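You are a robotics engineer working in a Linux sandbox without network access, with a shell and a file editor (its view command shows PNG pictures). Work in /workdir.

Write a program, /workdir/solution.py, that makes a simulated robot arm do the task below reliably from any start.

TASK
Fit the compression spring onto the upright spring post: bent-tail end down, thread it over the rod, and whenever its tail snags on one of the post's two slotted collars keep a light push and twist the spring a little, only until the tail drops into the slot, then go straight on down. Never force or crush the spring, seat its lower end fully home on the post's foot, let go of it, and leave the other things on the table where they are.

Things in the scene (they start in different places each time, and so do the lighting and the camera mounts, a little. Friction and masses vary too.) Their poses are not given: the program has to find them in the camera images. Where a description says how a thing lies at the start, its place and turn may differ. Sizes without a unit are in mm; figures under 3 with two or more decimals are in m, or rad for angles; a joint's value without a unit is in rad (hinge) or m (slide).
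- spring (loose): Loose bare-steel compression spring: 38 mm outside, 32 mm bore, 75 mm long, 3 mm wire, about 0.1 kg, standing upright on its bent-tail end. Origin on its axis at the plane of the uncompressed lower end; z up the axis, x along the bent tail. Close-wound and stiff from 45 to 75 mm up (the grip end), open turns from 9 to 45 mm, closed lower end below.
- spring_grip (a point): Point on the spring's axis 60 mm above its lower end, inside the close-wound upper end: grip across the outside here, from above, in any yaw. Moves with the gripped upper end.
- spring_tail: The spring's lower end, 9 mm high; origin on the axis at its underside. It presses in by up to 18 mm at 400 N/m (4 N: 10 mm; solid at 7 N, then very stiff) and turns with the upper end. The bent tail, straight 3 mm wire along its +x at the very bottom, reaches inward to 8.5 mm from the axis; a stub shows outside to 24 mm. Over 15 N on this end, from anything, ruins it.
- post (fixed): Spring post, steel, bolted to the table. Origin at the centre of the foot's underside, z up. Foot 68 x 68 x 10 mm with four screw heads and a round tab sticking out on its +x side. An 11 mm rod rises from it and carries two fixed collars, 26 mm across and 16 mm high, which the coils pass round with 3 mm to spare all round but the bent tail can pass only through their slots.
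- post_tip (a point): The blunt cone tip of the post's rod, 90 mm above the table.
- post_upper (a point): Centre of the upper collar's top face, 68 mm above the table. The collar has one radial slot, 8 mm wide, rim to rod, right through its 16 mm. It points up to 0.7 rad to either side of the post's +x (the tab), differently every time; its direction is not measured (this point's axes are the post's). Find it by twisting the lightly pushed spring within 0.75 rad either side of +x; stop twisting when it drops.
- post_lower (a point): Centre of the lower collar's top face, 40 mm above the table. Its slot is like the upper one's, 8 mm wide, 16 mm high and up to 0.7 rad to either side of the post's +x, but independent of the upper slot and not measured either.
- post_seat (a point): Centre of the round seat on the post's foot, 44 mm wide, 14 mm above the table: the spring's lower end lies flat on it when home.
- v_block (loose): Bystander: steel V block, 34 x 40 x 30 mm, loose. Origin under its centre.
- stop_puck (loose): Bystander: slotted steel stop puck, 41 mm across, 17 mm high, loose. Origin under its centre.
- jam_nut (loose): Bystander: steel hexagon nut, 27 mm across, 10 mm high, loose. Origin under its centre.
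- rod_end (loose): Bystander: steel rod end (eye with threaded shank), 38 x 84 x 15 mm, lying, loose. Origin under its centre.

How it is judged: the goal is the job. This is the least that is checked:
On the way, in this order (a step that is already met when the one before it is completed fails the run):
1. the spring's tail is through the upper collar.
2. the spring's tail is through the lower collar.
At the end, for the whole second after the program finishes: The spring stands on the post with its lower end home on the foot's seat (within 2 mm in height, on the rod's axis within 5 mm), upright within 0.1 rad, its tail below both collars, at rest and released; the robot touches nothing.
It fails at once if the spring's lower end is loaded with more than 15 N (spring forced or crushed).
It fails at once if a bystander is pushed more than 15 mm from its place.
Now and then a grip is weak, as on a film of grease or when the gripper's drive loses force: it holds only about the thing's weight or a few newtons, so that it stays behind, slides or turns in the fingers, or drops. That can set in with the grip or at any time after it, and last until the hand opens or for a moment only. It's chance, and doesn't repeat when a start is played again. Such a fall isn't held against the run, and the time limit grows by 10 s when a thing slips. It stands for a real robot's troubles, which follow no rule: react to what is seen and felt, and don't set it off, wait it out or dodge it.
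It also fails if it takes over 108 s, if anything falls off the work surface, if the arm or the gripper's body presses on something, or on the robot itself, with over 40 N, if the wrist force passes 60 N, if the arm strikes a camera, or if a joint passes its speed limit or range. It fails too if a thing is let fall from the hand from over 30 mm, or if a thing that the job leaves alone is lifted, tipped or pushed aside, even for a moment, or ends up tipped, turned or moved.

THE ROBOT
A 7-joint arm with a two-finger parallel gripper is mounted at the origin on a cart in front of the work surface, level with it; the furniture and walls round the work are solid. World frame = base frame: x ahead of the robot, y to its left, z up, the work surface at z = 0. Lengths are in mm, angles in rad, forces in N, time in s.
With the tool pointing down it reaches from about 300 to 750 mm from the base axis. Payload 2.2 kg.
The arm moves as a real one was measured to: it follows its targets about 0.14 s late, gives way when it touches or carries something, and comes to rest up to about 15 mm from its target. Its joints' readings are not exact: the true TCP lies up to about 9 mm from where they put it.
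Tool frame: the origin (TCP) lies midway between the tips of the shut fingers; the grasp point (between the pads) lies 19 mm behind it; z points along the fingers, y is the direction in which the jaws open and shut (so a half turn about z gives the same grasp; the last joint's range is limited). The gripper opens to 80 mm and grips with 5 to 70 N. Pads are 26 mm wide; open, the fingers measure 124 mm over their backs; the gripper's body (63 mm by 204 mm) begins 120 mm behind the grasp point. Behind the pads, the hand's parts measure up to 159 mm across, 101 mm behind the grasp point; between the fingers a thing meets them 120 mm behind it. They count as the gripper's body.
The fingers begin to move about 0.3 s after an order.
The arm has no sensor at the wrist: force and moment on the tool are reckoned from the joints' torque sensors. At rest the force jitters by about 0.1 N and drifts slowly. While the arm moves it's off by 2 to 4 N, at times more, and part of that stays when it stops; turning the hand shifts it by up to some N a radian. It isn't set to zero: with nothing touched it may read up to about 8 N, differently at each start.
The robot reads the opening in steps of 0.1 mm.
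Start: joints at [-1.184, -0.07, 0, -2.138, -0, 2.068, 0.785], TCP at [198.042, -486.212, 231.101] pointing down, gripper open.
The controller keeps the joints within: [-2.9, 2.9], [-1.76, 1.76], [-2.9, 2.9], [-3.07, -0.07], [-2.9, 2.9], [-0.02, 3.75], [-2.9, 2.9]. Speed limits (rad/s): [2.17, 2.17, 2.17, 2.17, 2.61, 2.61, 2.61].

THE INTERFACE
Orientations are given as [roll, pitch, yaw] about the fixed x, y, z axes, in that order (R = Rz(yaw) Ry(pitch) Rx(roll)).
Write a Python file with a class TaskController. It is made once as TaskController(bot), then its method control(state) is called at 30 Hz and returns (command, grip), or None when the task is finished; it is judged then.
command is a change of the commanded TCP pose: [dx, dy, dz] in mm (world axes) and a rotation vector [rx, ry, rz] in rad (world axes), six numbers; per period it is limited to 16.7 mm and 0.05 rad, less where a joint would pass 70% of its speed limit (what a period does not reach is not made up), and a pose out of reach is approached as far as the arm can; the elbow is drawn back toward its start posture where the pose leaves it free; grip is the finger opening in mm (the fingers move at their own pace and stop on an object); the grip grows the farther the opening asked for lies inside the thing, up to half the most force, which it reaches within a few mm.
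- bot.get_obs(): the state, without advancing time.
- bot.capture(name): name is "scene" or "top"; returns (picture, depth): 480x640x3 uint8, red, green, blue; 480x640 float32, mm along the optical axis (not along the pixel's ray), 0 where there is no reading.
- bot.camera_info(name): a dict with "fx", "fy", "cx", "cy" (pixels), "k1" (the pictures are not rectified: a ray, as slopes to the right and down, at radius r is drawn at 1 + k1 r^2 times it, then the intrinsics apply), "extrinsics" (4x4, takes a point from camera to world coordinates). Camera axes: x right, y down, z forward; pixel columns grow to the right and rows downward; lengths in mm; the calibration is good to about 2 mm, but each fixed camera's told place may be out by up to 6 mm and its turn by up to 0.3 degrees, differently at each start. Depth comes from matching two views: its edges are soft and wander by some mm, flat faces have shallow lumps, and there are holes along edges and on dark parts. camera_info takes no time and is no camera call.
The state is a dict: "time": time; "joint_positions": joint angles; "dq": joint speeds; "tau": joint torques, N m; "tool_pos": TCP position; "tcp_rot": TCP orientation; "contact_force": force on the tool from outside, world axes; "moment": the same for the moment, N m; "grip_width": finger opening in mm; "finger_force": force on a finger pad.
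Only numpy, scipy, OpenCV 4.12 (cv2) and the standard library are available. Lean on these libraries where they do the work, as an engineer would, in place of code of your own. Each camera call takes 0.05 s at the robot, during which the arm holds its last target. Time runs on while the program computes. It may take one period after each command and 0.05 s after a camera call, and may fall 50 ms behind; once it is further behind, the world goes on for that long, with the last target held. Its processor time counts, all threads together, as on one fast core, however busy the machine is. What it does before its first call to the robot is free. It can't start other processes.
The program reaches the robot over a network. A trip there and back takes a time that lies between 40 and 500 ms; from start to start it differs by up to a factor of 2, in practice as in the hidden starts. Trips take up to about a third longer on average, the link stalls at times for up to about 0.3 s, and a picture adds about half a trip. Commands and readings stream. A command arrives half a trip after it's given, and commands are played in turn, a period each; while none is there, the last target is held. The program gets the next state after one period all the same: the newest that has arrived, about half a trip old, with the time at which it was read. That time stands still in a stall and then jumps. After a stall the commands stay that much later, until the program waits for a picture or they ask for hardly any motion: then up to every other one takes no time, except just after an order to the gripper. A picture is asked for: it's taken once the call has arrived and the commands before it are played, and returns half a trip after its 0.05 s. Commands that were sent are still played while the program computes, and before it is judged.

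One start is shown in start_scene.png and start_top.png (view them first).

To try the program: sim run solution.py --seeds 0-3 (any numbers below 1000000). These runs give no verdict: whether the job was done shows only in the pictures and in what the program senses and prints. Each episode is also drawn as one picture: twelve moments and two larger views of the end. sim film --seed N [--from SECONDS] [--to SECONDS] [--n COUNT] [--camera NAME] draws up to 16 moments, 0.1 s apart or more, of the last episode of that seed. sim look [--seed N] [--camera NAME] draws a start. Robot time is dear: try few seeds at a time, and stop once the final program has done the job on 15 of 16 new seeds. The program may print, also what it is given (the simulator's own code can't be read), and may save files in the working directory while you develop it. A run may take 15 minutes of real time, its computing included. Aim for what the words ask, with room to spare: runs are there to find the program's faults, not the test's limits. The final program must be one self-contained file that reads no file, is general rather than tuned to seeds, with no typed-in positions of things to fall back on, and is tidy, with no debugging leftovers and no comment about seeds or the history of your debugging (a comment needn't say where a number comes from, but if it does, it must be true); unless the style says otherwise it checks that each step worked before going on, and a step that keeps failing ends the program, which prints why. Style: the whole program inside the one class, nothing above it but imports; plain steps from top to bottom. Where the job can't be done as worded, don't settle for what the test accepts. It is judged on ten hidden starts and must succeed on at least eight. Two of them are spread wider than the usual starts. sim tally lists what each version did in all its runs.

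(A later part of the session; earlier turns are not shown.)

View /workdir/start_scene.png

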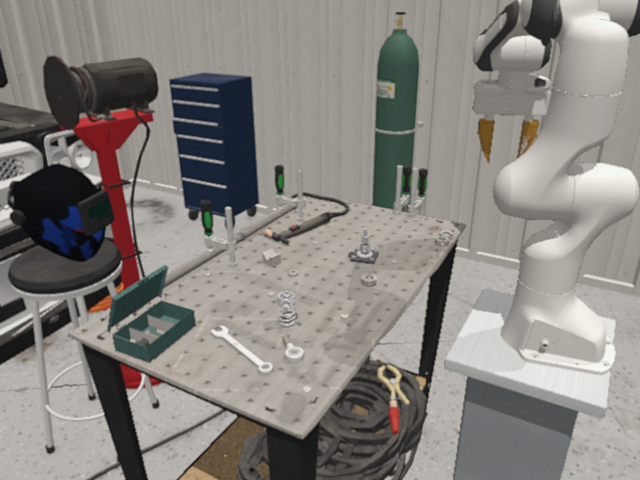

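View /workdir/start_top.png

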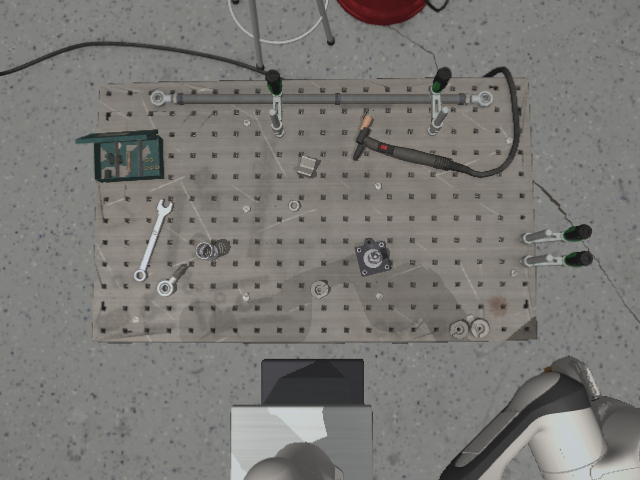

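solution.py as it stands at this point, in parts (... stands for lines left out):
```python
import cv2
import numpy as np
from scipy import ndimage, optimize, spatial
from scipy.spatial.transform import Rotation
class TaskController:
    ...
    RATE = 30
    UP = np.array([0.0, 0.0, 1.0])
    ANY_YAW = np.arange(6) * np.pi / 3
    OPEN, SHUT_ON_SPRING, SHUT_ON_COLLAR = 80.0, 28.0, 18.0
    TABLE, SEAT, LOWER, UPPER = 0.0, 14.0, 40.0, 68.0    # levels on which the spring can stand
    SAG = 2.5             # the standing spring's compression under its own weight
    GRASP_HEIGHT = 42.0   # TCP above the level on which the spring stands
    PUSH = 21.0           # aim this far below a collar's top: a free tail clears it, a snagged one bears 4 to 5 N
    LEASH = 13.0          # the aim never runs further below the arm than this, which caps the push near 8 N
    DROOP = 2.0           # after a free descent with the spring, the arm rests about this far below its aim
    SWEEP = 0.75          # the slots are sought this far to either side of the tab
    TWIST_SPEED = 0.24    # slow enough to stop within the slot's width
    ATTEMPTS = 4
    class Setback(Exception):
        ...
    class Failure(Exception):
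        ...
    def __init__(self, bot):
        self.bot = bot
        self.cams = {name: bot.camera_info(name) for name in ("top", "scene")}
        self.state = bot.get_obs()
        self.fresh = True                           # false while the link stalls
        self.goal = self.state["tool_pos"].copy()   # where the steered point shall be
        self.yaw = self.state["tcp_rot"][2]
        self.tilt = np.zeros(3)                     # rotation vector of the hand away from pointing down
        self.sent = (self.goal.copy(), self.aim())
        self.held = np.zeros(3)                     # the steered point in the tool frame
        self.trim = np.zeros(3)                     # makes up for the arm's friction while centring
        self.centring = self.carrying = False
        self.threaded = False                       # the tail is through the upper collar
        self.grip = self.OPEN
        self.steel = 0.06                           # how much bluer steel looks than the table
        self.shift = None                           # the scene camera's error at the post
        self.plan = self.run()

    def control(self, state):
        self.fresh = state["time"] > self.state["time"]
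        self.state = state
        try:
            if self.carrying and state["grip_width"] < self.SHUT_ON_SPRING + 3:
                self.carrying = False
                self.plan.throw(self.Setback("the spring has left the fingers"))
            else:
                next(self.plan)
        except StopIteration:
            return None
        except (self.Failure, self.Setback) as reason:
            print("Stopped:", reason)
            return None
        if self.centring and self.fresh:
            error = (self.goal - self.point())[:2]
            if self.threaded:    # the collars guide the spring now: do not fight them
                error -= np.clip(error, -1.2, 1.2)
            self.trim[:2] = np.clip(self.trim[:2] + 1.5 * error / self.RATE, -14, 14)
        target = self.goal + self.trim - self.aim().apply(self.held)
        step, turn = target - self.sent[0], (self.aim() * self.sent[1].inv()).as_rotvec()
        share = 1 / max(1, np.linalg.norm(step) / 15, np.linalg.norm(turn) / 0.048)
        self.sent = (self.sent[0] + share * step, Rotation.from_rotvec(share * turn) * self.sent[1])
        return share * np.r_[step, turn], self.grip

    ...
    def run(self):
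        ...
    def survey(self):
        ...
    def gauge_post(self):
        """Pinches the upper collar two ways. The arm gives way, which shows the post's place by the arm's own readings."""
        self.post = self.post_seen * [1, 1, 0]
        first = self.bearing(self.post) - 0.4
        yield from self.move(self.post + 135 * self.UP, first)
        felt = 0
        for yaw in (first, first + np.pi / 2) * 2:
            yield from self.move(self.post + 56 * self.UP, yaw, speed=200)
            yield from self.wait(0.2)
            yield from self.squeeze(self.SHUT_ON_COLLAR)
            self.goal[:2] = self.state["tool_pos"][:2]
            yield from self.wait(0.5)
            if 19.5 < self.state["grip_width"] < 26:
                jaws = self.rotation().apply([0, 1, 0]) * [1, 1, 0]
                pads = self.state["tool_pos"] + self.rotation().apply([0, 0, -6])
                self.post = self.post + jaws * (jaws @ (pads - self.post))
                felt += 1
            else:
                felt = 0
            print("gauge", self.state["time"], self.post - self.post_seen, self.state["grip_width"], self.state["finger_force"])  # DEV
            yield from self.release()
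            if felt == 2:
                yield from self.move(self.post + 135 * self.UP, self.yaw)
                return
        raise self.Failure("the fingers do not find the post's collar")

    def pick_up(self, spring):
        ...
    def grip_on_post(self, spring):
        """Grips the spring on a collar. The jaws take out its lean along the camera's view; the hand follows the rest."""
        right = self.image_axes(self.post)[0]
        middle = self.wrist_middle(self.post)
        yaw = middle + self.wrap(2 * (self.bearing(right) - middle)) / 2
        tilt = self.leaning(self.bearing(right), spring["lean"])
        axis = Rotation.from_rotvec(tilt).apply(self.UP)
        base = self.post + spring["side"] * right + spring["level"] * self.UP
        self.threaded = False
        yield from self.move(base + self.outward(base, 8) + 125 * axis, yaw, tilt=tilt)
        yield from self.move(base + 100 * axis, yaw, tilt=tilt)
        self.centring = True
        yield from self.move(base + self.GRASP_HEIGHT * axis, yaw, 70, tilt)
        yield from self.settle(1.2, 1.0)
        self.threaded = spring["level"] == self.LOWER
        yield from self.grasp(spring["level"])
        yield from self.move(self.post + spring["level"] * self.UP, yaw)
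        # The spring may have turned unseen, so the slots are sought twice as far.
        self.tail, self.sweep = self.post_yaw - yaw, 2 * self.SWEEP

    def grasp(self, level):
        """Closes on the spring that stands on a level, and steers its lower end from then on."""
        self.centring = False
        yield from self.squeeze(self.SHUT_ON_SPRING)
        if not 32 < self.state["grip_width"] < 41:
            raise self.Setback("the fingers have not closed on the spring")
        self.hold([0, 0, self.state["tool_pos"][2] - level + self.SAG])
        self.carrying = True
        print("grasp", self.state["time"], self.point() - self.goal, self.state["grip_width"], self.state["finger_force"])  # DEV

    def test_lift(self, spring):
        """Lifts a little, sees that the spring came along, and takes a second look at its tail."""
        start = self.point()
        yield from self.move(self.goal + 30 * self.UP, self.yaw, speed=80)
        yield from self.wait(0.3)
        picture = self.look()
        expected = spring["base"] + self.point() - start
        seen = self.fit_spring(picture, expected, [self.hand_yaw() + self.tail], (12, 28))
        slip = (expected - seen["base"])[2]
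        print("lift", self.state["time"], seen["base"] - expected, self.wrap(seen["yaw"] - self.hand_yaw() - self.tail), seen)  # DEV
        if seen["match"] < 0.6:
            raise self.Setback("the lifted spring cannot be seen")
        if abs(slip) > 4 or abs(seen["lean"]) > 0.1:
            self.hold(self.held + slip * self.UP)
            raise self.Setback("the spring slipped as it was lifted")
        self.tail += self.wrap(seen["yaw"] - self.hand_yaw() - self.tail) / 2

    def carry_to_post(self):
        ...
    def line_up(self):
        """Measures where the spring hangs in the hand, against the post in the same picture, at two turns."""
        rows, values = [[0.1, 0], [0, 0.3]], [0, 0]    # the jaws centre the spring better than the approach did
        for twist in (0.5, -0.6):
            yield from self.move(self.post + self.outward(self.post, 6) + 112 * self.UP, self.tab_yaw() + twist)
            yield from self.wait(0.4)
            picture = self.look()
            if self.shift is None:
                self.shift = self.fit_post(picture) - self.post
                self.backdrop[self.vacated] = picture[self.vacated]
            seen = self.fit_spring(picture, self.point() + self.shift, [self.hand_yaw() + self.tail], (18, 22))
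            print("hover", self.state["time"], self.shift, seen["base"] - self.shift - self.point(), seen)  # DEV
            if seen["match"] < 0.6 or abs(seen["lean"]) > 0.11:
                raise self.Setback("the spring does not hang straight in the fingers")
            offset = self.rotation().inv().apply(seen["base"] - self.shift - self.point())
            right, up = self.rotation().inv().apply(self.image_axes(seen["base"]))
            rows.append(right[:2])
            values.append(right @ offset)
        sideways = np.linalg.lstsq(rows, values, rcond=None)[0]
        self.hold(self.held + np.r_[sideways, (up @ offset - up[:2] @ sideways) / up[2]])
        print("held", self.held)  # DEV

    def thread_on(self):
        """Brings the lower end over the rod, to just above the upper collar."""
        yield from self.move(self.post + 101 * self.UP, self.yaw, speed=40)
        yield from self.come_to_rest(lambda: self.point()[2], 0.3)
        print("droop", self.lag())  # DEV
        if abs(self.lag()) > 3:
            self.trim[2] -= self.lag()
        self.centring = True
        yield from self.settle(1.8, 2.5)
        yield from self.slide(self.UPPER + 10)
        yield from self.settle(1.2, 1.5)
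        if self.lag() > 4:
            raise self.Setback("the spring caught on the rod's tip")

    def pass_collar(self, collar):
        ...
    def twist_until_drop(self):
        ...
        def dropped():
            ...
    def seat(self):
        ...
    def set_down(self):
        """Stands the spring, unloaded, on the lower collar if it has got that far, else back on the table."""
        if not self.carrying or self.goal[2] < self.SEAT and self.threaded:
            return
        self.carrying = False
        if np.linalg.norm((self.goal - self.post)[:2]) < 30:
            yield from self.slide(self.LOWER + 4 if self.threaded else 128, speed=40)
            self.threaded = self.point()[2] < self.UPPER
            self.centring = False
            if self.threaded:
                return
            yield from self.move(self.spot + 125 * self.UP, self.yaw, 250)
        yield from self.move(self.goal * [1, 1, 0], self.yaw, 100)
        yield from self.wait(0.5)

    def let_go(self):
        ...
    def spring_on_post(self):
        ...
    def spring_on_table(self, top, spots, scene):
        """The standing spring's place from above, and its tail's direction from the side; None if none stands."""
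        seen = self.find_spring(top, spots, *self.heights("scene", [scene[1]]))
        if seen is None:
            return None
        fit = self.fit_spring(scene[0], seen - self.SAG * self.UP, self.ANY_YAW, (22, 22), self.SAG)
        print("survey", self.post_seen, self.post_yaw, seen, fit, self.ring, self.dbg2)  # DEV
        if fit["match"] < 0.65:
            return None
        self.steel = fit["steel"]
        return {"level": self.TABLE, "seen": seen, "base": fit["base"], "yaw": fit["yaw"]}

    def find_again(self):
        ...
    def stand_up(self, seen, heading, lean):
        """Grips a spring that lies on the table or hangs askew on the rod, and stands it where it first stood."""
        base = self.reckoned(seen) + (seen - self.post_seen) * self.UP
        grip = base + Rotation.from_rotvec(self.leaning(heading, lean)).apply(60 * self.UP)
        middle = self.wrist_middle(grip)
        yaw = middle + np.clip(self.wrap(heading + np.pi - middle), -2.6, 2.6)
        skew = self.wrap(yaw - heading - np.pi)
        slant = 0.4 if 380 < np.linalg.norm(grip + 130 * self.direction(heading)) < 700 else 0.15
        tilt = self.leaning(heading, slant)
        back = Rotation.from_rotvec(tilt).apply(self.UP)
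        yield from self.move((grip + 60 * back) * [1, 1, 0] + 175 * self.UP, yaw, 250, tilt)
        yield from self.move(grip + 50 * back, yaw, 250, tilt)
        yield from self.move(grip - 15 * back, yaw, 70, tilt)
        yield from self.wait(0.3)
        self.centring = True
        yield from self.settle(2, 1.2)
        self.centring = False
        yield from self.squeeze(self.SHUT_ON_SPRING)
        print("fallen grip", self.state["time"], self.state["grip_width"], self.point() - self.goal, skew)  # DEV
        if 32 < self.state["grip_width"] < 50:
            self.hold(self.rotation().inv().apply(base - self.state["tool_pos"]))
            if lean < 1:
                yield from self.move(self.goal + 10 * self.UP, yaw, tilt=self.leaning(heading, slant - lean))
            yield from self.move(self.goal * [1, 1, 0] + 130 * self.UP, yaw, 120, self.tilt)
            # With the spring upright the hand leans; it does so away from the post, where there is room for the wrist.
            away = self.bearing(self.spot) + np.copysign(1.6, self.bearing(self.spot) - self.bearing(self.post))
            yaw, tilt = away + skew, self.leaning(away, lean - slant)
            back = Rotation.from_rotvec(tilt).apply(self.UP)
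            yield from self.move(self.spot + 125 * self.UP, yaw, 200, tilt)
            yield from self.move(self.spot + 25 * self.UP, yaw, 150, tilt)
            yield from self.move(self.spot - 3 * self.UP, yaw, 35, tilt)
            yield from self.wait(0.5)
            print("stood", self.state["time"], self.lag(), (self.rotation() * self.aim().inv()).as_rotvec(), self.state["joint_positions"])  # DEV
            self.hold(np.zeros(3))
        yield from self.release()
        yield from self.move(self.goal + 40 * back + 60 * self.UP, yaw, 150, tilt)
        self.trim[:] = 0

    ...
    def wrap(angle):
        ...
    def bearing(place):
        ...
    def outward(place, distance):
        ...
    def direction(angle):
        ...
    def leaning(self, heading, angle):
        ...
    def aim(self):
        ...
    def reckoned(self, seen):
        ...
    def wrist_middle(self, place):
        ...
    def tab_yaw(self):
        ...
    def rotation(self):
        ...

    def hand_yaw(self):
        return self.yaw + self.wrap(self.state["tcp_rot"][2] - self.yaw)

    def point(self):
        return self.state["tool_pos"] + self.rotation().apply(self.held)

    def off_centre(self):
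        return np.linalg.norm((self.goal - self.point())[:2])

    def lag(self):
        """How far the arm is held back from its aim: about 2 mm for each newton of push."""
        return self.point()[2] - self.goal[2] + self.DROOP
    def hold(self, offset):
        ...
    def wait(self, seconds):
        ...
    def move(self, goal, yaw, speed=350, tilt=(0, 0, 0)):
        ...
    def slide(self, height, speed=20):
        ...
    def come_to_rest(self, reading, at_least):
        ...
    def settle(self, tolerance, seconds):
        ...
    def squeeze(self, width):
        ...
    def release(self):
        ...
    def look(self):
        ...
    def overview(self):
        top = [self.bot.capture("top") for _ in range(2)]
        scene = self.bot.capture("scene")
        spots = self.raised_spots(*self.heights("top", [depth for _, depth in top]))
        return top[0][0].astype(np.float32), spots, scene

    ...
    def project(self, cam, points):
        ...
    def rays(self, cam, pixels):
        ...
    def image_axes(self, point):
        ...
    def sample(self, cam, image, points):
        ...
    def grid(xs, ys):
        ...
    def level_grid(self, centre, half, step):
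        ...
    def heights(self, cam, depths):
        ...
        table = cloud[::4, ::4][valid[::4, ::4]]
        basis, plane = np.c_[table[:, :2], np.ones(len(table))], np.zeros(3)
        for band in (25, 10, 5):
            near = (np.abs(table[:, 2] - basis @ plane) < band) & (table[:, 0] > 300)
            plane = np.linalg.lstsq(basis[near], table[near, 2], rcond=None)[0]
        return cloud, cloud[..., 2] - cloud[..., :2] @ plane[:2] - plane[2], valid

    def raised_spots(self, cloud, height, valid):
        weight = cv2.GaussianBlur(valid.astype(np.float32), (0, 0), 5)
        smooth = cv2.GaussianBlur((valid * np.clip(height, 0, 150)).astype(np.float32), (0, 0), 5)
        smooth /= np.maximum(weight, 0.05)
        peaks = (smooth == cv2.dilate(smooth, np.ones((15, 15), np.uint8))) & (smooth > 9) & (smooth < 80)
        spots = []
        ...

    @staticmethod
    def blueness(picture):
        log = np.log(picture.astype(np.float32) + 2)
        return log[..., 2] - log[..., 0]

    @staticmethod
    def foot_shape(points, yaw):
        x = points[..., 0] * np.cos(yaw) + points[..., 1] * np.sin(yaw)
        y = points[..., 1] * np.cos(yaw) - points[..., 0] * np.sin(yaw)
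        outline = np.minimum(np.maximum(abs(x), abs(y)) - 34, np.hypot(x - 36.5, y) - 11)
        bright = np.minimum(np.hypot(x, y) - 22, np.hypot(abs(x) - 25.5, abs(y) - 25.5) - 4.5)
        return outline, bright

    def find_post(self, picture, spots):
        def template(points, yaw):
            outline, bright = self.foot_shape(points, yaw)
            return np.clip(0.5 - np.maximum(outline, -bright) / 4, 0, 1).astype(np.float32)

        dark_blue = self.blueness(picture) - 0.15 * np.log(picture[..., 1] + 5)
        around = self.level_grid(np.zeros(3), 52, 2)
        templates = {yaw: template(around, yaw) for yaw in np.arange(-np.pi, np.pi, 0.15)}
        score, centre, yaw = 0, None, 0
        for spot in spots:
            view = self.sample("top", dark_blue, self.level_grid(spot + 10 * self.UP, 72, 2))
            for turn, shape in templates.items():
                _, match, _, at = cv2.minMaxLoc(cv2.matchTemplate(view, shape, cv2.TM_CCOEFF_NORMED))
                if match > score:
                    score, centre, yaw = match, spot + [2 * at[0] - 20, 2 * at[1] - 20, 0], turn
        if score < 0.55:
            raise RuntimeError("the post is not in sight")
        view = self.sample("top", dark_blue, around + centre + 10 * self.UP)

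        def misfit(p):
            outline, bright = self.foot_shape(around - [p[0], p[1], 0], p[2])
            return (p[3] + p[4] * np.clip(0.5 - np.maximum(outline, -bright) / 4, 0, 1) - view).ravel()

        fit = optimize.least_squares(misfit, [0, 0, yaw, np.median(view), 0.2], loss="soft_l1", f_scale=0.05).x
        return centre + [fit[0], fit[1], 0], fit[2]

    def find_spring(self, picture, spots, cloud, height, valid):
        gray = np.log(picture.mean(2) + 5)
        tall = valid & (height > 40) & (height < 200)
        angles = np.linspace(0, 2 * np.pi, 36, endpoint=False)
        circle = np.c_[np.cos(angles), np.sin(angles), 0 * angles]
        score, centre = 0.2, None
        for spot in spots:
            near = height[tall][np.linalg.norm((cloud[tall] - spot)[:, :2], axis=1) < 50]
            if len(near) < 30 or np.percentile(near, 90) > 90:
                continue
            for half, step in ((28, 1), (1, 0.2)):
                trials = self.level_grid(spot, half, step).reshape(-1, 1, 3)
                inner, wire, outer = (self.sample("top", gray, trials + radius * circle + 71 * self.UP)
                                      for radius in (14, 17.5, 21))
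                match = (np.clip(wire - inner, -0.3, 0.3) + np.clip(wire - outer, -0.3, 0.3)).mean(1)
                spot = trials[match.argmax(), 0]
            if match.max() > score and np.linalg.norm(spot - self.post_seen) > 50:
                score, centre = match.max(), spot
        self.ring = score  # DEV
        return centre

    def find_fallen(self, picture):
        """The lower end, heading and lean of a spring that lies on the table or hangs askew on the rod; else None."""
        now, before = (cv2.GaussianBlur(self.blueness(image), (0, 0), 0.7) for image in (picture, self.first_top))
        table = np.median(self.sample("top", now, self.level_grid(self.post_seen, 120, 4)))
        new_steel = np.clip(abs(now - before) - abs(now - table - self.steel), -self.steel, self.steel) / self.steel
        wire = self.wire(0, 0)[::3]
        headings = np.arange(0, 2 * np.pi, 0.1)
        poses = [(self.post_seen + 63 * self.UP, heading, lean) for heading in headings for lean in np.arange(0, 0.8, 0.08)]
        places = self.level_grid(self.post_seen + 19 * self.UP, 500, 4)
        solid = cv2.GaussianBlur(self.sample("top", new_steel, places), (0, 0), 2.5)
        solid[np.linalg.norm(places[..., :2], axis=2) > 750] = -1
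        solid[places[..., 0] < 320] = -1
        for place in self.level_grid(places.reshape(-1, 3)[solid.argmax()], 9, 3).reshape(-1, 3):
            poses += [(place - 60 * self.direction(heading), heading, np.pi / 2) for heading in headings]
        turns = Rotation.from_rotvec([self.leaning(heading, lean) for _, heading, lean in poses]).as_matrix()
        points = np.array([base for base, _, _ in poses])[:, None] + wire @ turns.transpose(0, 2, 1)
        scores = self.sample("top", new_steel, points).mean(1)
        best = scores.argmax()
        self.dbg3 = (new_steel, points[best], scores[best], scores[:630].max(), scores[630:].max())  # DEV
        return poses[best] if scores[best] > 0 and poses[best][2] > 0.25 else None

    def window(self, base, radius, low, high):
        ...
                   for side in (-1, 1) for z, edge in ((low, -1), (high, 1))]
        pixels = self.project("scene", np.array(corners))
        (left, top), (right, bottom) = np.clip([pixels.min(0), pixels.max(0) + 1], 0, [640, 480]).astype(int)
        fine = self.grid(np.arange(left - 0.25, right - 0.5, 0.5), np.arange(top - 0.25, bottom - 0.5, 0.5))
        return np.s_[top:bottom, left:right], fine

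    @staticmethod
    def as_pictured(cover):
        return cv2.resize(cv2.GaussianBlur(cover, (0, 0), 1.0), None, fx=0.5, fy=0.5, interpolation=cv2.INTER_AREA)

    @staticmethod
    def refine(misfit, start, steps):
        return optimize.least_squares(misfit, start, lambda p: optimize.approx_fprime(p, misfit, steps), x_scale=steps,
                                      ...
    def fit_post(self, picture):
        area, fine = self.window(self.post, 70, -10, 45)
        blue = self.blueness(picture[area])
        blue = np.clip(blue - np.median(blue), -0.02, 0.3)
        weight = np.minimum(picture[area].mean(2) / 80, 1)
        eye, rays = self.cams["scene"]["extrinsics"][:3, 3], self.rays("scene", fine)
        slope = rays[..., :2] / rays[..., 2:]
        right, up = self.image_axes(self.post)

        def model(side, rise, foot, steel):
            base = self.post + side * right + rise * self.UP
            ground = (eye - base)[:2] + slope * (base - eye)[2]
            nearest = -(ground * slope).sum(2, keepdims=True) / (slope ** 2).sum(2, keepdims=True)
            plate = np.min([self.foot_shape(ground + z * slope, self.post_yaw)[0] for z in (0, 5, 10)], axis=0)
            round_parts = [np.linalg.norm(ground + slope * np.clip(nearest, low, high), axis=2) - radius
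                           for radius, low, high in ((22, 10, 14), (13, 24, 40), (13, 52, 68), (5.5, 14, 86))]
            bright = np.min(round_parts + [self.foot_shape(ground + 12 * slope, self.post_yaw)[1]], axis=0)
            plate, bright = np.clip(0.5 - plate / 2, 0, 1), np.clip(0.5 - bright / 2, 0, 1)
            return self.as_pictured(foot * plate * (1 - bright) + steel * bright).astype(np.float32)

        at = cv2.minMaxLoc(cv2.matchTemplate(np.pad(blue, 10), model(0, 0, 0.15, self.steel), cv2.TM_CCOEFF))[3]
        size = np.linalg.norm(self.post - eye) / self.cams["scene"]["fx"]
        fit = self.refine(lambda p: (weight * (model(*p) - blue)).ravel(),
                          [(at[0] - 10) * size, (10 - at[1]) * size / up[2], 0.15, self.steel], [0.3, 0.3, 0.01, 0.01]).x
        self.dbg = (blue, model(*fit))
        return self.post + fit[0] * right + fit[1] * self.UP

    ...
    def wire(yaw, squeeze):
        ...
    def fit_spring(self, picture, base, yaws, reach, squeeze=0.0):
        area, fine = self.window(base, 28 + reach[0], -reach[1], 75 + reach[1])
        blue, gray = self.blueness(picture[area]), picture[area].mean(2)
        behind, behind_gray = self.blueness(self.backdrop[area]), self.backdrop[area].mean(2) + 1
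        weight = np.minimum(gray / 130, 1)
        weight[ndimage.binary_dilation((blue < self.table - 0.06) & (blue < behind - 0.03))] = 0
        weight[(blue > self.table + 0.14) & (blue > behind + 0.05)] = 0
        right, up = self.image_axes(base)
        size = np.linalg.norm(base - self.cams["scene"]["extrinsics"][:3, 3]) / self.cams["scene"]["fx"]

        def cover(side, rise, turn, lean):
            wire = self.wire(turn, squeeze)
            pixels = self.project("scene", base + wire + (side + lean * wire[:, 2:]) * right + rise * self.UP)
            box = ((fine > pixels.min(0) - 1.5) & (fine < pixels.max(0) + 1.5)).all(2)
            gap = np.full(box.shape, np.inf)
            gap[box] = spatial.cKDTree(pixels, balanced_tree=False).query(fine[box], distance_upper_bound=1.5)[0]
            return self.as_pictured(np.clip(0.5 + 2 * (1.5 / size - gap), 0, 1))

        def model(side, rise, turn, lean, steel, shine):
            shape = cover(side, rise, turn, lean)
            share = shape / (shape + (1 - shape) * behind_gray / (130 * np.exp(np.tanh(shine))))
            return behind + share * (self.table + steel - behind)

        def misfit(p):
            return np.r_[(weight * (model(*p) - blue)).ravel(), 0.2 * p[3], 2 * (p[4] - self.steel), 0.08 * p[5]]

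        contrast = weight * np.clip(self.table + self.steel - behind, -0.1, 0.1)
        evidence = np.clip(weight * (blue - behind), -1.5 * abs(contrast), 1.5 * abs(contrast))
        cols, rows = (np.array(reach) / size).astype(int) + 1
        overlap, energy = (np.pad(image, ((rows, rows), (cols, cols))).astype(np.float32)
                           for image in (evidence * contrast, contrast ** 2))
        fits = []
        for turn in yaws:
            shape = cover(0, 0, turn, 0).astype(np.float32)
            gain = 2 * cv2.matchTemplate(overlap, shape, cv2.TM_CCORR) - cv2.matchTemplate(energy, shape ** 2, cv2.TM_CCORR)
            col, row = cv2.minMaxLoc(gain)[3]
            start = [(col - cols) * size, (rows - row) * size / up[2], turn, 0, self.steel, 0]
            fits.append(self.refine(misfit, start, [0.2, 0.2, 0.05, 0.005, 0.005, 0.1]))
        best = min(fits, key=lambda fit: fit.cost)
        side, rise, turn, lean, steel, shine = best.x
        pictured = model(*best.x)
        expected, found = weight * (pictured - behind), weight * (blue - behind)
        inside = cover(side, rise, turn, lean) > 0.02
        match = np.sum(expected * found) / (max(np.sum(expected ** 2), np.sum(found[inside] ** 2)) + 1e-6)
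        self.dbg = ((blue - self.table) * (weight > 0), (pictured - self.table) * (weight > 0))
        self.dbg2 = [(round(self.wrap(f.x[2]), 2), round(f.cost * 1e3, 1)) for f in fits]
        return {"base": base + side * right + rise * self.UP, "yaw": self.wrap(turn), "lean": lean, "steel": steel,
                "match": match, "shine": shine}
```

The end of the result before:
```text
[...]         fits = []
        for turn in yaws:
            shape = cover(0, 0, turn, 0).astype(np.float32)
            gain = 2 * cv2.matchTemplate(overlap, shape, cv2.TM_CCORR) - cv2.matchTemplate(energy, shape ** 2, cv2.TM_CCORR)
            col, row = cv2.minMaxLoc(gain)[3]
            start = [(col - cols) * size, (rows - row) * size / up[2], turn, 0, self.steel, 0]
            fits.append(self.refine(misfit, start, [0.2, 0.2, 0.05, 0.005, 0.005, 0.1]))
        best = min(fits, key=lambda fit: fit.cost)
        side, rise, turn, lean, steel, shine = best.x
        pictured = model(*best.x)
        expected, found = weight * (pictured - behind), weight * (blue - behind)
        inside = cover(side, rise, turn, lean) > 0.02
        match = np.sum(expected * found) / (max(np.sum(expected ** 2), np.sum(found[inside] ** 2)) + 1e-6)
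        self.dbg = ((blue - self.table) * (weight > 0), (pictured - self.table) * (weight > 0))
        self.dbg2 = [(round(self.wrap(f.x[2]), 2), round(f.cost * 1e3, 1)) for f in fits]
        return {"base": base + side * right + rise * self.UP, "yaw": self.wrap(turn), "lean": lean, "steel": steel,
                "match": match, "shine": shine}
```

```bash
cd /workdir; python3 - <<'E'
s=open('solution.py').read()
def rep(a,b):
    global s
    assert s.count(a)==1,(a,s.count(a)); s=s.replace(a,b)
def between(a,b,new):
    global s
    i=s.index(a); j=s.index(b,i); s=s[:i]+new+s[j:]
def doc(name,text):
    global s
    i=s.index("    def "+name+"("); j=s.index(":\n",i)+2; s=s[:j]+'        """'+text+'"""\n'+s[j:]
rep('''        self.shift = None                           # the scene camera's error at the post
''','''        self.table = None                           # the table's blueness
        self.first_top = self.backdrop = None       # the top view at the start; the scene view without the spring
        self.vacated = None                         # the part of the backdrop that the spring hid at the start
        self.post_seen = self.post_yaw = None       # the post as the top camera has it
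        self.post = self.spot = None                # the post and the spring's first place, by the arm's readings
        self.shift = None                           # from self.post to where the scene camera has it
        self.tail = None                            # the tail's direction less the hand's yaw
        self.sweep = self.SWEEP
''')
rep("Pinches the upper collar two ways. The arm gives way, which shows the post's place by the arm's own readings.","Pinches the upper collar two ways. The arm gives way, so its own readings show where the post is.")
rep("Grips the spring on a collar. The jaws take out its lean along the camera's view; the hand follows the rest.","Grips the spring on a collar. The jaws take out its lean towards the camera; the hand follows the rest.")
rep('''        if abs(self.lag()) > 3:
''','''        if abs(self.lag()) > 3:    # nothing is touched yet, so this lag is no push
''')
rep('''            if self.threaded:
                return
            yield from self.move(self.spot''','''            if self.threaded or not self.gripping():
                return
            yield from self.move(self.spot''')
rep('''self.carrying and state["grip_width"] < self.SHUT_ON_SPRING + 3''','''self.carrying and not self.gripping()''')
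rep('''if not 32 < self.state["grip_width"] < 41:''','''if not self.gripping() or self.state["grip_width"] > 41:''')
rep('''if 32 < self.state["grip_width"] < 50:''','''if self.gripping():''')
rep('''    def off_centre(''','''    def gripping(self):
        return self.SHUT_ON_SPRING + 3 < self.state["grip_width"] < 50

    def off_centre(''')
rep("if not self.carrying or self.goal[2] < self.SEAT and self.threaded:","if not self.carrying or (self.threaded and self.goal[2] < self.SEAT):")
between("    def find_post","    def find_spring",'''    def find_post(self, picture, spots):
        """The post's place and turn, from its dark blue foot in the top view."""
        around = self.level_grid(np.zeros(3), 52, 2)

        def foot(x, y, yaw):
            outline, bright = self.foot_shape(around - [x, y, 0], yaw)
            return np.clip(0.5 - np.maximum(outline, -bright) / 4, 0, 1)

        dark_blue = self.blueness(picture) - 0.15 * np.log(picture[..., 1] + 5)
        templates = {yaw: foot(0, 0, yaw).astype(np.float32) for yaw in np.arange(-20, 20) * np.pi / 20}
        score, centre, yaw = 0.55, None, None
        for spot in spots:
            view = self.sample("top", dark_blue, self.level_grid(spot + 10 * self.UP, 72, 2))
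            for turn, template in templates.items():
                _, match, _, (col, row) = cv2.minMaxLoc(cv2.matchTemplate(view, template, cv2.TM_CCOEFF_NORMED))
                if match > score:
                    score, centre, yaw = match, spot + [2 * col - 20, 2 * row - 20, 0], turn
        if centre is None:
            raise self.Failure("the post is not in sight")
        view = self.sample("top", dark_blue, around + centre + 10 * self.UP)
        # Only the tab tells the square foot's four turns apart.
        fits = [optimize.least_squares(lambda p: (p[3] + p[4] * foot(*p[:3]) - view).ravel(),
                                       [0, 0, turn, np.median(view), 0.2], loss="soft_l1", f_scale=0.05)
                for turn in yaw + np.arange(4) * np.pi / 2]
        print("post", score, [round(f.cost, 2) for f in fits])  # DEV
        x, y, yaw = min(fits, key=lambda fit: fit.cost).x[:3]
        return centre + [x, y, 0], self.wrap(yaw)

''')
rep("        self.dbg = (blue, model(*fit))\n","        self.dbg = (blue, model(*fit))  # DEV\n")
rep("(weight > 0))\n        self.dbg2","(weight > 0))  # DEV\n        self.dbg2"); rep("for f in fits]\n        return {","for f in fits]  # DEV\n        return {")
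rep('''        return {"base": base + side * right + rise * self.UP, "yaw": self.wrap(turn), "lean": lean, "steel": steel,
                "match": match, "shine": shine}''','''        return {"base": base + side * right + rise * self.UP, "yaw": self.wrap(turn), "lean": lean,
                "steel": steel, "match": match}''')
rep("side, rise, turn, lean, steel, shine = best.x","side, rise, turn, lean, steel, _ = best.x")
rep('''        poses = [(self.post_seen + 63 * self.UP, heading, lean) for heading in headings for lean in np.arange(0, 0.8, 0.08)]
''','''        on_rod = self.post_seen + (self.UPPER - 5) * self.UP
        poses = [(on_rod, heading, lean) for heading in headings for lean in np.arange(0, 0.8, 0.08)]
        # On the table, the close-wound end shows as the most solid patch of new steel.
''')
rep('''            gain = 2 * cv2.matchTemplate(overlap, shape, cv2.TM_CCORR) - cv2.matchTemplate(energy, shape ** 2, cv2.TM_CCORR)
''','''            gain = (2 * cv2.matchTemplate(overlap, shape, cv2.TM_CCORR)
                    - cv2.matchTemplate(energy, shape ** 2, cv2.TM_CCORR))
''')
rep('''        fit = self.refine(lambda p: (weight * (model(*p) - blue)).ravel(),
                          [(at[0] - 10) * size, (10 - at[1]) * size / up[2], 0.15, self.steel], [0.3, 0.3, 0.01, 0.01]).x
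''','''        start = [(at[0] - 10) * size, (10 - at[1]) * size / up[2], 0.15, self.steel]
        fit = self.refine(lambda p: (weight * (model(*p) - blue)).ravel(), start, [0.3, 0.3, 0.01, 0.01]).x
''')
rep('''        weight[ndimage.binary_dilation((blue < self.table - 0.06) & (blue < behind - 0.03))] = 0
        weight[(blue > self.table + 0.14) & (blue > behind + 0.05)] = 0
''','''        weight[ndimage.binary_dilation((blue < self.table - 0.06) & (blue < behind - 0.03))] = 0    # orange fingers
        weight[(blue > self.table + 0.14) & (blue > behind + 0.05)] = 0    # too blue for steel
''')
rep("        contrast = weight * np.clip(","        # Correlation finds the nearest pixel for each trial turn; least squares does the rest.\n        contrast = weight * np.clip(")
doc("overview","A top picture, the raised spots in it, and a scene picture with its depth.")
doc("project","The pixels at which a camera draws points.")
doc("rays","World directions through an array of pixels, scaled to unit depth.")
doc("image_axes","The scene picture's right and up at a point, as world directions.")
doc("heights","A camera's point cloud, each point's height above the fitted table plane, and which points are valid.")
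doc("raised_spots","The places on the table, within reach, where something stands.")
doc("blueness","Log of blue over red: steel stands out from the table in it, and shadows hardly show.")
doc("foot_shape","Signed distances to the foot's outline with its tab, and to its bright seat and screw heads.")
doc("find_spring","The standing spring's place, from the bright ring of its top turn in the top view; else None.")
doc("window","The scene picture's slice round an upright cylinder, and its pixel grid at twice the resolution.")
doc("as_pictured","Blurs a twice-resolved drawing and brings it to the camera's resolution.")
doc("fit_post","Where the scene camera has the post's base, from a drawing of the post fitted to the picture.")
doc("wire","Points along the spring's wire: two closed turns, three open, nine close-wound, and the tail.")
doc("fit_spring",'''Fits a drawing of the wire to the scene picture's blueness, within a reach (sideways, upward) of a guess.

        Gives the lower end's place, the tail's direction, the lean to the right, the steel's blueness,
        and how well it all matches (0 to 1).
        ''')
doc("settle","Waits a while for the steered point to be centred.")
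open('work.py','w').write(s)
E
grep -v "# DEV" work.py > solution.py; awk 'length>120{print FILENAME": "FNR": "length}' solution.py; grep -n "dbg\|print" solution.py; wc -l solution.py; cat work.py dev.py > r.py; sim run r.py --seeds 10-15
```

```text
72:            print("Stopped:", reason)
106:                print(f"Setback at {self.state['time']:.0f} s:", reason)
111:                print("The spring is home.")
819 solution.py
seed 10: ran (52.08 s, 1.18 s of it while the program computed)
  peaks (forces smoothed over 0.04 s; joint_speed as a share of its limit): {'wrist_N': 7.4, 'joint_speed': 0.52}
  printed:
    post 0.74 [2.46, 3.12, 3.17, 3.0]
    survey [ 536.16 -315.33   -1.41] -0.28 [549.28 223.51   1.22] {yaw=2.59 lean=0.01 steel=0.09 match=0.98} 0.36218786 [(1.92, 153.4), (2.43, 145.2), (2.59, 142.5), (2.87, 147.2), (-2.55, 162.0), (2.93, 148.1)]
    gauge 5.85 [-5.16 -3.8   1.41] 22.73 35.00
    gauge 10.39 [ -0.18 -10.59   1.41] 22.93 35.00
    grasp 16.95 [ 1.38 -3.59 -1.96] 35.75 35.00
    lift 18.27 [-1.3  -0.96 -1.35] 0.01 {yaw=2.60 lean=0.03 steel=0.09 match=0.98}
    hover 23.62 [ 1.48  0.64 -3.92] [0.23 0.1  3.51] {yaw=0.14 lean=0.02 steel=0.09 match=0.89}
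    hover 25.57 [ 1.48  0.64 -3.92] [-7.65 -3.33  2.88] {yaw=-0.88 lean=0.01 steel=0.08 match=0.81}
    held [ 9.23  2.25 41.5 ]
    droop -0.30
    collar 31.57 9.82 [ 0.58 -0.36 56.82]
    drop 34.87 0.16
    past 35.72 -1.99 [-1.84  1.28 45.01] [ 1.44  0.62 -0.7 ] {yaw=-0.18 lean=0.01 steel=0.09 match=0.89}
    collar 37.81 10.58 [-1.74  0.85 29.58]
    drop 46.31 -0.13
    past 47.04 1.97 [-3.1   0.62 20.97] [ 1.77  0.76 -0.86] {yaw=-0.34 lean=0.01 steel=0.09 match=0.92}
    seat 48.35 5.16 [-3.2   0.66 10.16]
    end 50.52 14.40 [ -1.87  -0.81 -25.6 ] {yaw=0.41 lean=-0.02 steel=0.09 match=0.90}
    The spring is home.
    saved 41438
seed 11: ran (42.3 s, 1.18 s of it while the program computed)
  peaks (forces smoothed over 0.04 s; joint_speed as a share of its limit): {'wrist_N': 9.26, 'joint_speed': 0.53}
  printed:
    post 0.86 [1.37, 2.06, 2.01, 1.99]
    survey [ 364.02 -273.13   -2.29] -0.37 [444.83 180.41  -2.58] {yaw=-0.97 lean=-0.01 steel=0.07 match=0.97} 0.51389515 [(-0.83, 103.3), (-0.26, 109.3), (1.54, 133.9), (-0.97, 102.2), (-0.96, 102.3), (-0.94, 102.4)]
    gauge 5.57 [4.15 2.48 2.29] 22.83 35.00
    gauge 10.10 [ 7.41 -3.3   2.29] 21.51 35.00
    grasp 16.47 [-0.09 -1.78 -0.54] 35.75 34.98
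    lift 17.77 [ 0.09  0.05 -0.37] -0.10 {yaw=-1.07 lean=0.00 steel=0.07 match=0.96}
    hover 22.72 [ 0.02  0.01 -0.42] [ 1.97  0.64 -2.15] {yaw=0.16 lean=0.00 steel=0.07 match=0.92}
    hover 24.73 [ 0.02  0.01 -0.42] [ 5.31  1.72 -0.51] {yaw=-0.89 lean=0.03 steel=0.07 match=0.90}
    held [ 5.43  1.29 44.07]
    droop 1.38
    collar 30.49 2.37 [-0.03  0.03 49.37]
    past 30.73 2.37 [-0.02  0.02 49.37] [ 0.23  0.07 -1.05] {yaw=-1.05 lean=0.01 steel=0.07 match=0.93}
    collar 32.77 9.20 [ 1.55 -0.89 28.2 ]
    drop 36.50 -0.18
    past 37.23 2.50 [-0.47  1.39 21.5 ] [-0.62 -0.2  -1.06] {yaw=-0.87 lean=0.00 steel=0.07 match=0.92}
    seat 38.58 4.64 [0.1  1.04 9.64]
    end 40.73 13.31 [  0.31   0.1  -26.69] {yaw=-0.63 lean=0.01 steel=0.07 match=0.94}
    The spring is home.
    saved 40268
seed 12: ran (43.38 s, 1.41 s of it while the program computed)
  peaks (forces smoothed over 0.04 s; joint_speed as a share of its limit): {'wrist_N': 4.79, 'joint_speed': 0.52}
  printed:
    post 0.86 [1.31, 2.13, 2.11, 2.16]
    survey [597.61 -87.37  -5.02] -0.26 [422.08   4.15  -5.53] {yaw=1.63 lean=-0.00 steel=0.06 match=0.96} 0.4621896 [(1.56, 67.7), (1.63, 67.6), (1.76, 68.2), (1.87, 68.7), (2.76, 78.6), (1.57, 67.9)]
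    gauge 6.70 [-4.01 -6.55  5.02] 22.93 35.00
    gauge 11.26 [ 1.26 -9.82  5.02] 22.12 35.00
    grasp 18.60 [-1.23  0.45  0.86] 35.85 35.00
    lift 19.93 [-0.35 -0.15  0.5 ] -0.15 {yaw=1.48 lean=-0.03 steel=0.07 match=0.95}
    hover 24.42 [-0.45 -0.25  1.02] [-0.6  -0.33  0.43] {yaw=0.34 lean=-0.02 steel=0.06 match=0.97}
    hover 26.43 [-0.45 -0.25  1.02] [-2.48 -1.37 -0.47] {yaw=-0.78 lean=-0.03 steel=0.05 match=0.95}
    held [-2.9  -0.16 46.22]
    droop 0.10
    collar 31.78 0.26 [ 0.04  0.18 47.26]
    past 32.05 0.26 [ 0.06  0.21 47.26] [ 0.04  0.02 -0.22] {yaw=-0.41 lean=-0.01 steel=0.05 match=0.92}
    collar 34.08 9.18 [ 1.65  0.07 28.18]
    drop 37.55 -0.25
    past 38.32 1.25 [-1.33  1.62 20.25] [ 0.23  0.13 -0.72] {yaw=-0.47 lean=0.01 steel=0.06 match=0.96}
    seat 39.62 4.51 [-0.9   1.58  9.51]
    end 41.82 13.10 [ -0.14  -0.08 -26.9 ] {yaw=-0.32 lean=0.01 steel=0.05 match=0.93}
    The spring is home.
    saved 40635
seed 13: ran (45.71 s, 1.32 s of it while the program computed)
  peaks (forces smoothed over 0.04 s; joint_speed as a share of its limit): {'wrist_N': 5.69, 'joint_speed': 0.52}
  printed:
    post 0.87 [1.14, 1.65, 1.73, 1.8]
    survey [ 562.57 -243.91   10.33] -0.19 [503.07  91.35  10.02] {yaw=1.29 lean=0.01 steel=0.07 match=0.98} 0.4935813 [(1.28, 61.7), (1.29, 61.8), (1.34, 62.0), (2.12, 70.8), (-2.08, 103.7), (1.29, 61.7)]
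    gauge 6.33 [ -6.16  -5.84 -10.33] 23.03 35.00
    gauge 10.93 [ -2.76  -9.47 -10.33] 21.51 35.00
    grasp 18.56 [-1.45 -2.36 -0.47] 35.65 35.00
    lift 19.95 [-4.62 -2.63  2.84] -0.09 {yaw=1.20 lean=-0.00 steel=0.07 match=0.97}
    hover 24.81 [-1.5  -0.69 -0.08] [0.51 0.24 1.1 ] {yaw=0.46 lean=0.01 steel=0.08 match=0.93}
    hover 26.84 [-1.5  -0.69 -0.08] [-1.46 -0.67  0.56] {yaw=-0.81 lean=0.02 steel=0.08 match=0.92}
    held [-2.    0.71 44.06]
    droop -0.12
    collar 33.38 0.28 [ 0.03 -0.07 47.28]
    past 33.68 0.27 [ 0.04 -0.04 47.27] [-1.   -0.46  0.4 ] {yaw=-0.49 lean=0.01 steel=0.07 match=0.86}
    collar 35.79 9.44 [ 1.16 -0.64 28.44]
    drop 39.56 0.27
    past 40.53 1.72 [-1.07  1.29 20.72] [-0.84 -0.39 -0.78] {yaw=-0.16 lean=0.01 steel=0.07 match=0.90}
    seat 41.89 4.91 [-0.99  1.2   9.91]
    end 44.17 14.29 [ -0.55  -0.25 -25.71] {yaw=0.36 lean=0.02 steel=0.07 match=0.93}
    The spring is home.
    saved 42552
seed 14: ran (66.21 s, 1.75 s of it while the program computed)
  peaks (forces smoothed over 0.04 s; joint_speed as a share of its limit): {'wrist_N': 9.11, 'joint_speed': 0.53}
  printed:
    post 0.80 [2.2, 2.76, 3.01, 3.01]
    survey [ 486.74 -286.81   -6.15] 0.30 [440.14 221.35  -7.09] {yaw=1.66 lean=0.00 steel=0.07 match=0.98} 0.5041983 [(1.68, 150.9), (1.66, 150.9), (1.97, 154.9), (2.48, 162.9), (-2.96, 178.9), (1.26, 157.2)]
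    gauge 5.91 [-5.87 -4.36  6.15] 21.01 35.00
    gauge 10.47 [ -0.21 -12.12   6.15] 23.03 35.00
    grasp 16.97 [ 0.02 -1.55 -0.49] 35.65 34.99
    lift 18.31 [-1.42 -0.84 -4.07] 0.02 {yaw=1.67 lean=-0.02 steel=0.07 match=0.95}
    Setback at 18 s: the spring slipped as it was lifted
    survey [ 486.74 -286.81   -6.15] 0.30 [440.24 216.34  -6.88] {yaw=1.68 lean=0.01 steel=0.07 match=0.98} 0.5300676 [(1.68, 52.8), (1.68, 52.7), (1.89, 55.5), (2.6, 64.7), (-3.07, 75.7), (1.07, 61.9)]
    grasp 30.41 [-0.41 -0.99 -0.11] 34.74 34.76
    lift 31.74 [-0.25 -0.15  0.98] 0.02 {yaw=1.70 lean=0.00 steel=0.07 match=0.94}
    hover 36.91 [ 6.26  2.45 -6.47] [3.02 1.2  3.21] {yaw=0.52 lean=0.00 steel=0.07 match=0.99}
    hover 38.85 [ 6.26  2.45 -6.47] [-5.5  -2.19  3.15] {yaw=0.04 lean=-0.02 steel=0.07 match=0.97}
    held [ 8.94  0.49 44.01]
    droop 0.23
    collar 44.93 9.73 [ 0.68 -0.32 56.73]
    drop 48.37 0.22
    past 49.12 -0.46 [-1.89  2.23 46.54] [0.54 0.21 0.02] {yaw=0.45 lean=0.03 steel=0.07 match=0.90}
    collar 51.17 10.67 [-1.25  1.41 29.67]
    drop 60.30 -0.35
    past 61.10 4.15 [-2.17 -0.27 23.15] [-0.19 -0.08 -0.19] {yaw=0.10 lean=-0.01 steel=0.07 match=0.86}
    seat 62.40 5.62 [-2.07 -0.63 10.62]
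    end 64.60 15.53 [ -3.18  -1.26 -24.47] {yaw=1.08 lean=-0.02 steel=0.07 match=0.92}
    The spring is home.
    saved 40151
seed 15: ran (41.21 s, 0.97 s of it while the program computed)
  peaks (forces smoothed over 0.04 s; joint_speed as a share of its limit): {'wrist_N': 6.58, 'joint_speed': 0.53}
  printed:
    post 0.81 [1.42, 2.0, 1.94, 2.0]
    survey [ 537.54 -178.15   -1.28] -0.37 [438.66  55.71  -0.47] {yaw=-0.41 lean=0.01 steel=0.07 match=0.97} 0.528729 [(-0.38, 214.6), (-0.24, 215.5), (1.17, 231.4), (-0.66, 216.4), (-0.41, 214.5), (-0.45, 214.5)]
    gauge 5.88 [-3.91 -4.45  1.28] 23.03 35.00
    gauge 10.42 [ 1.68 -9.39  1.28] 21.72 35.00
    grasp 16.48 [-0.93  0.66  0.68] 35.75 35.00
    lift 17.78 [-1.15 -0.58 -0.15] 0.10 {yaw=-0.31 lean=0.02 steel=0.07 match=0.97}
    hover 21.93 [-4.04 -1.98 -7.91] [ 2.52  1.23 -0.98] {yaw=0.06 lean=0.02 steel=0.07 match=0.94}
    hover 23.88 [-4.04 -1.98 -7.91] [3.35 1.63 0.1 ] {yaw=-1.15 lean=0.00 steel=0.06 match=0.90}
    held [ 3.62  1.39 45.45]
    droop -0.59
    collar 29.40 3.03 [ 2.85  1.12 50.03]
    past 29.63 2.90 [ 2.79  1.06 49.9 ] [-0.71 -0.35  0.69] {yaw=-0.83 lean=0.00 steel=0.06 match=0.92}
    collar 31.72 9.61 [-1.09 -0.86 28.61]
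    drop 35.55 0.32
    past 36.28 3.10 [-0.93  1.25 22.1 ] [-1.04 -0.5  -1.45] {yaw=-0.37 lean=0.02 steel=0.07 match=0.88}
    seat 37.58 4.90 [-0.55  1.18  9.9 ]
    end 39.72 13.57 [ -1.17  -0.57 -26.43] {yaw=-0.02 lean=0.00 steel=0.06 match=0.94}
    The spring is home.
    saved 40527
seed 10 drawn, picture: /workdir/pics/film_35_10.png
seed 11 drawn, picture: /workdir/pics/film_35_11.png
seed 12 drawn, picture: /workdir/pics/film_35_12.png
seed 13 drawn, picture: /workdir/pics/film_35_13.png
seed 14 drawn, picture: /workdir/pics/film_35_14.png
seed 15 drawn, picture: /workdir/pics/film_35_15.png
6 run
```

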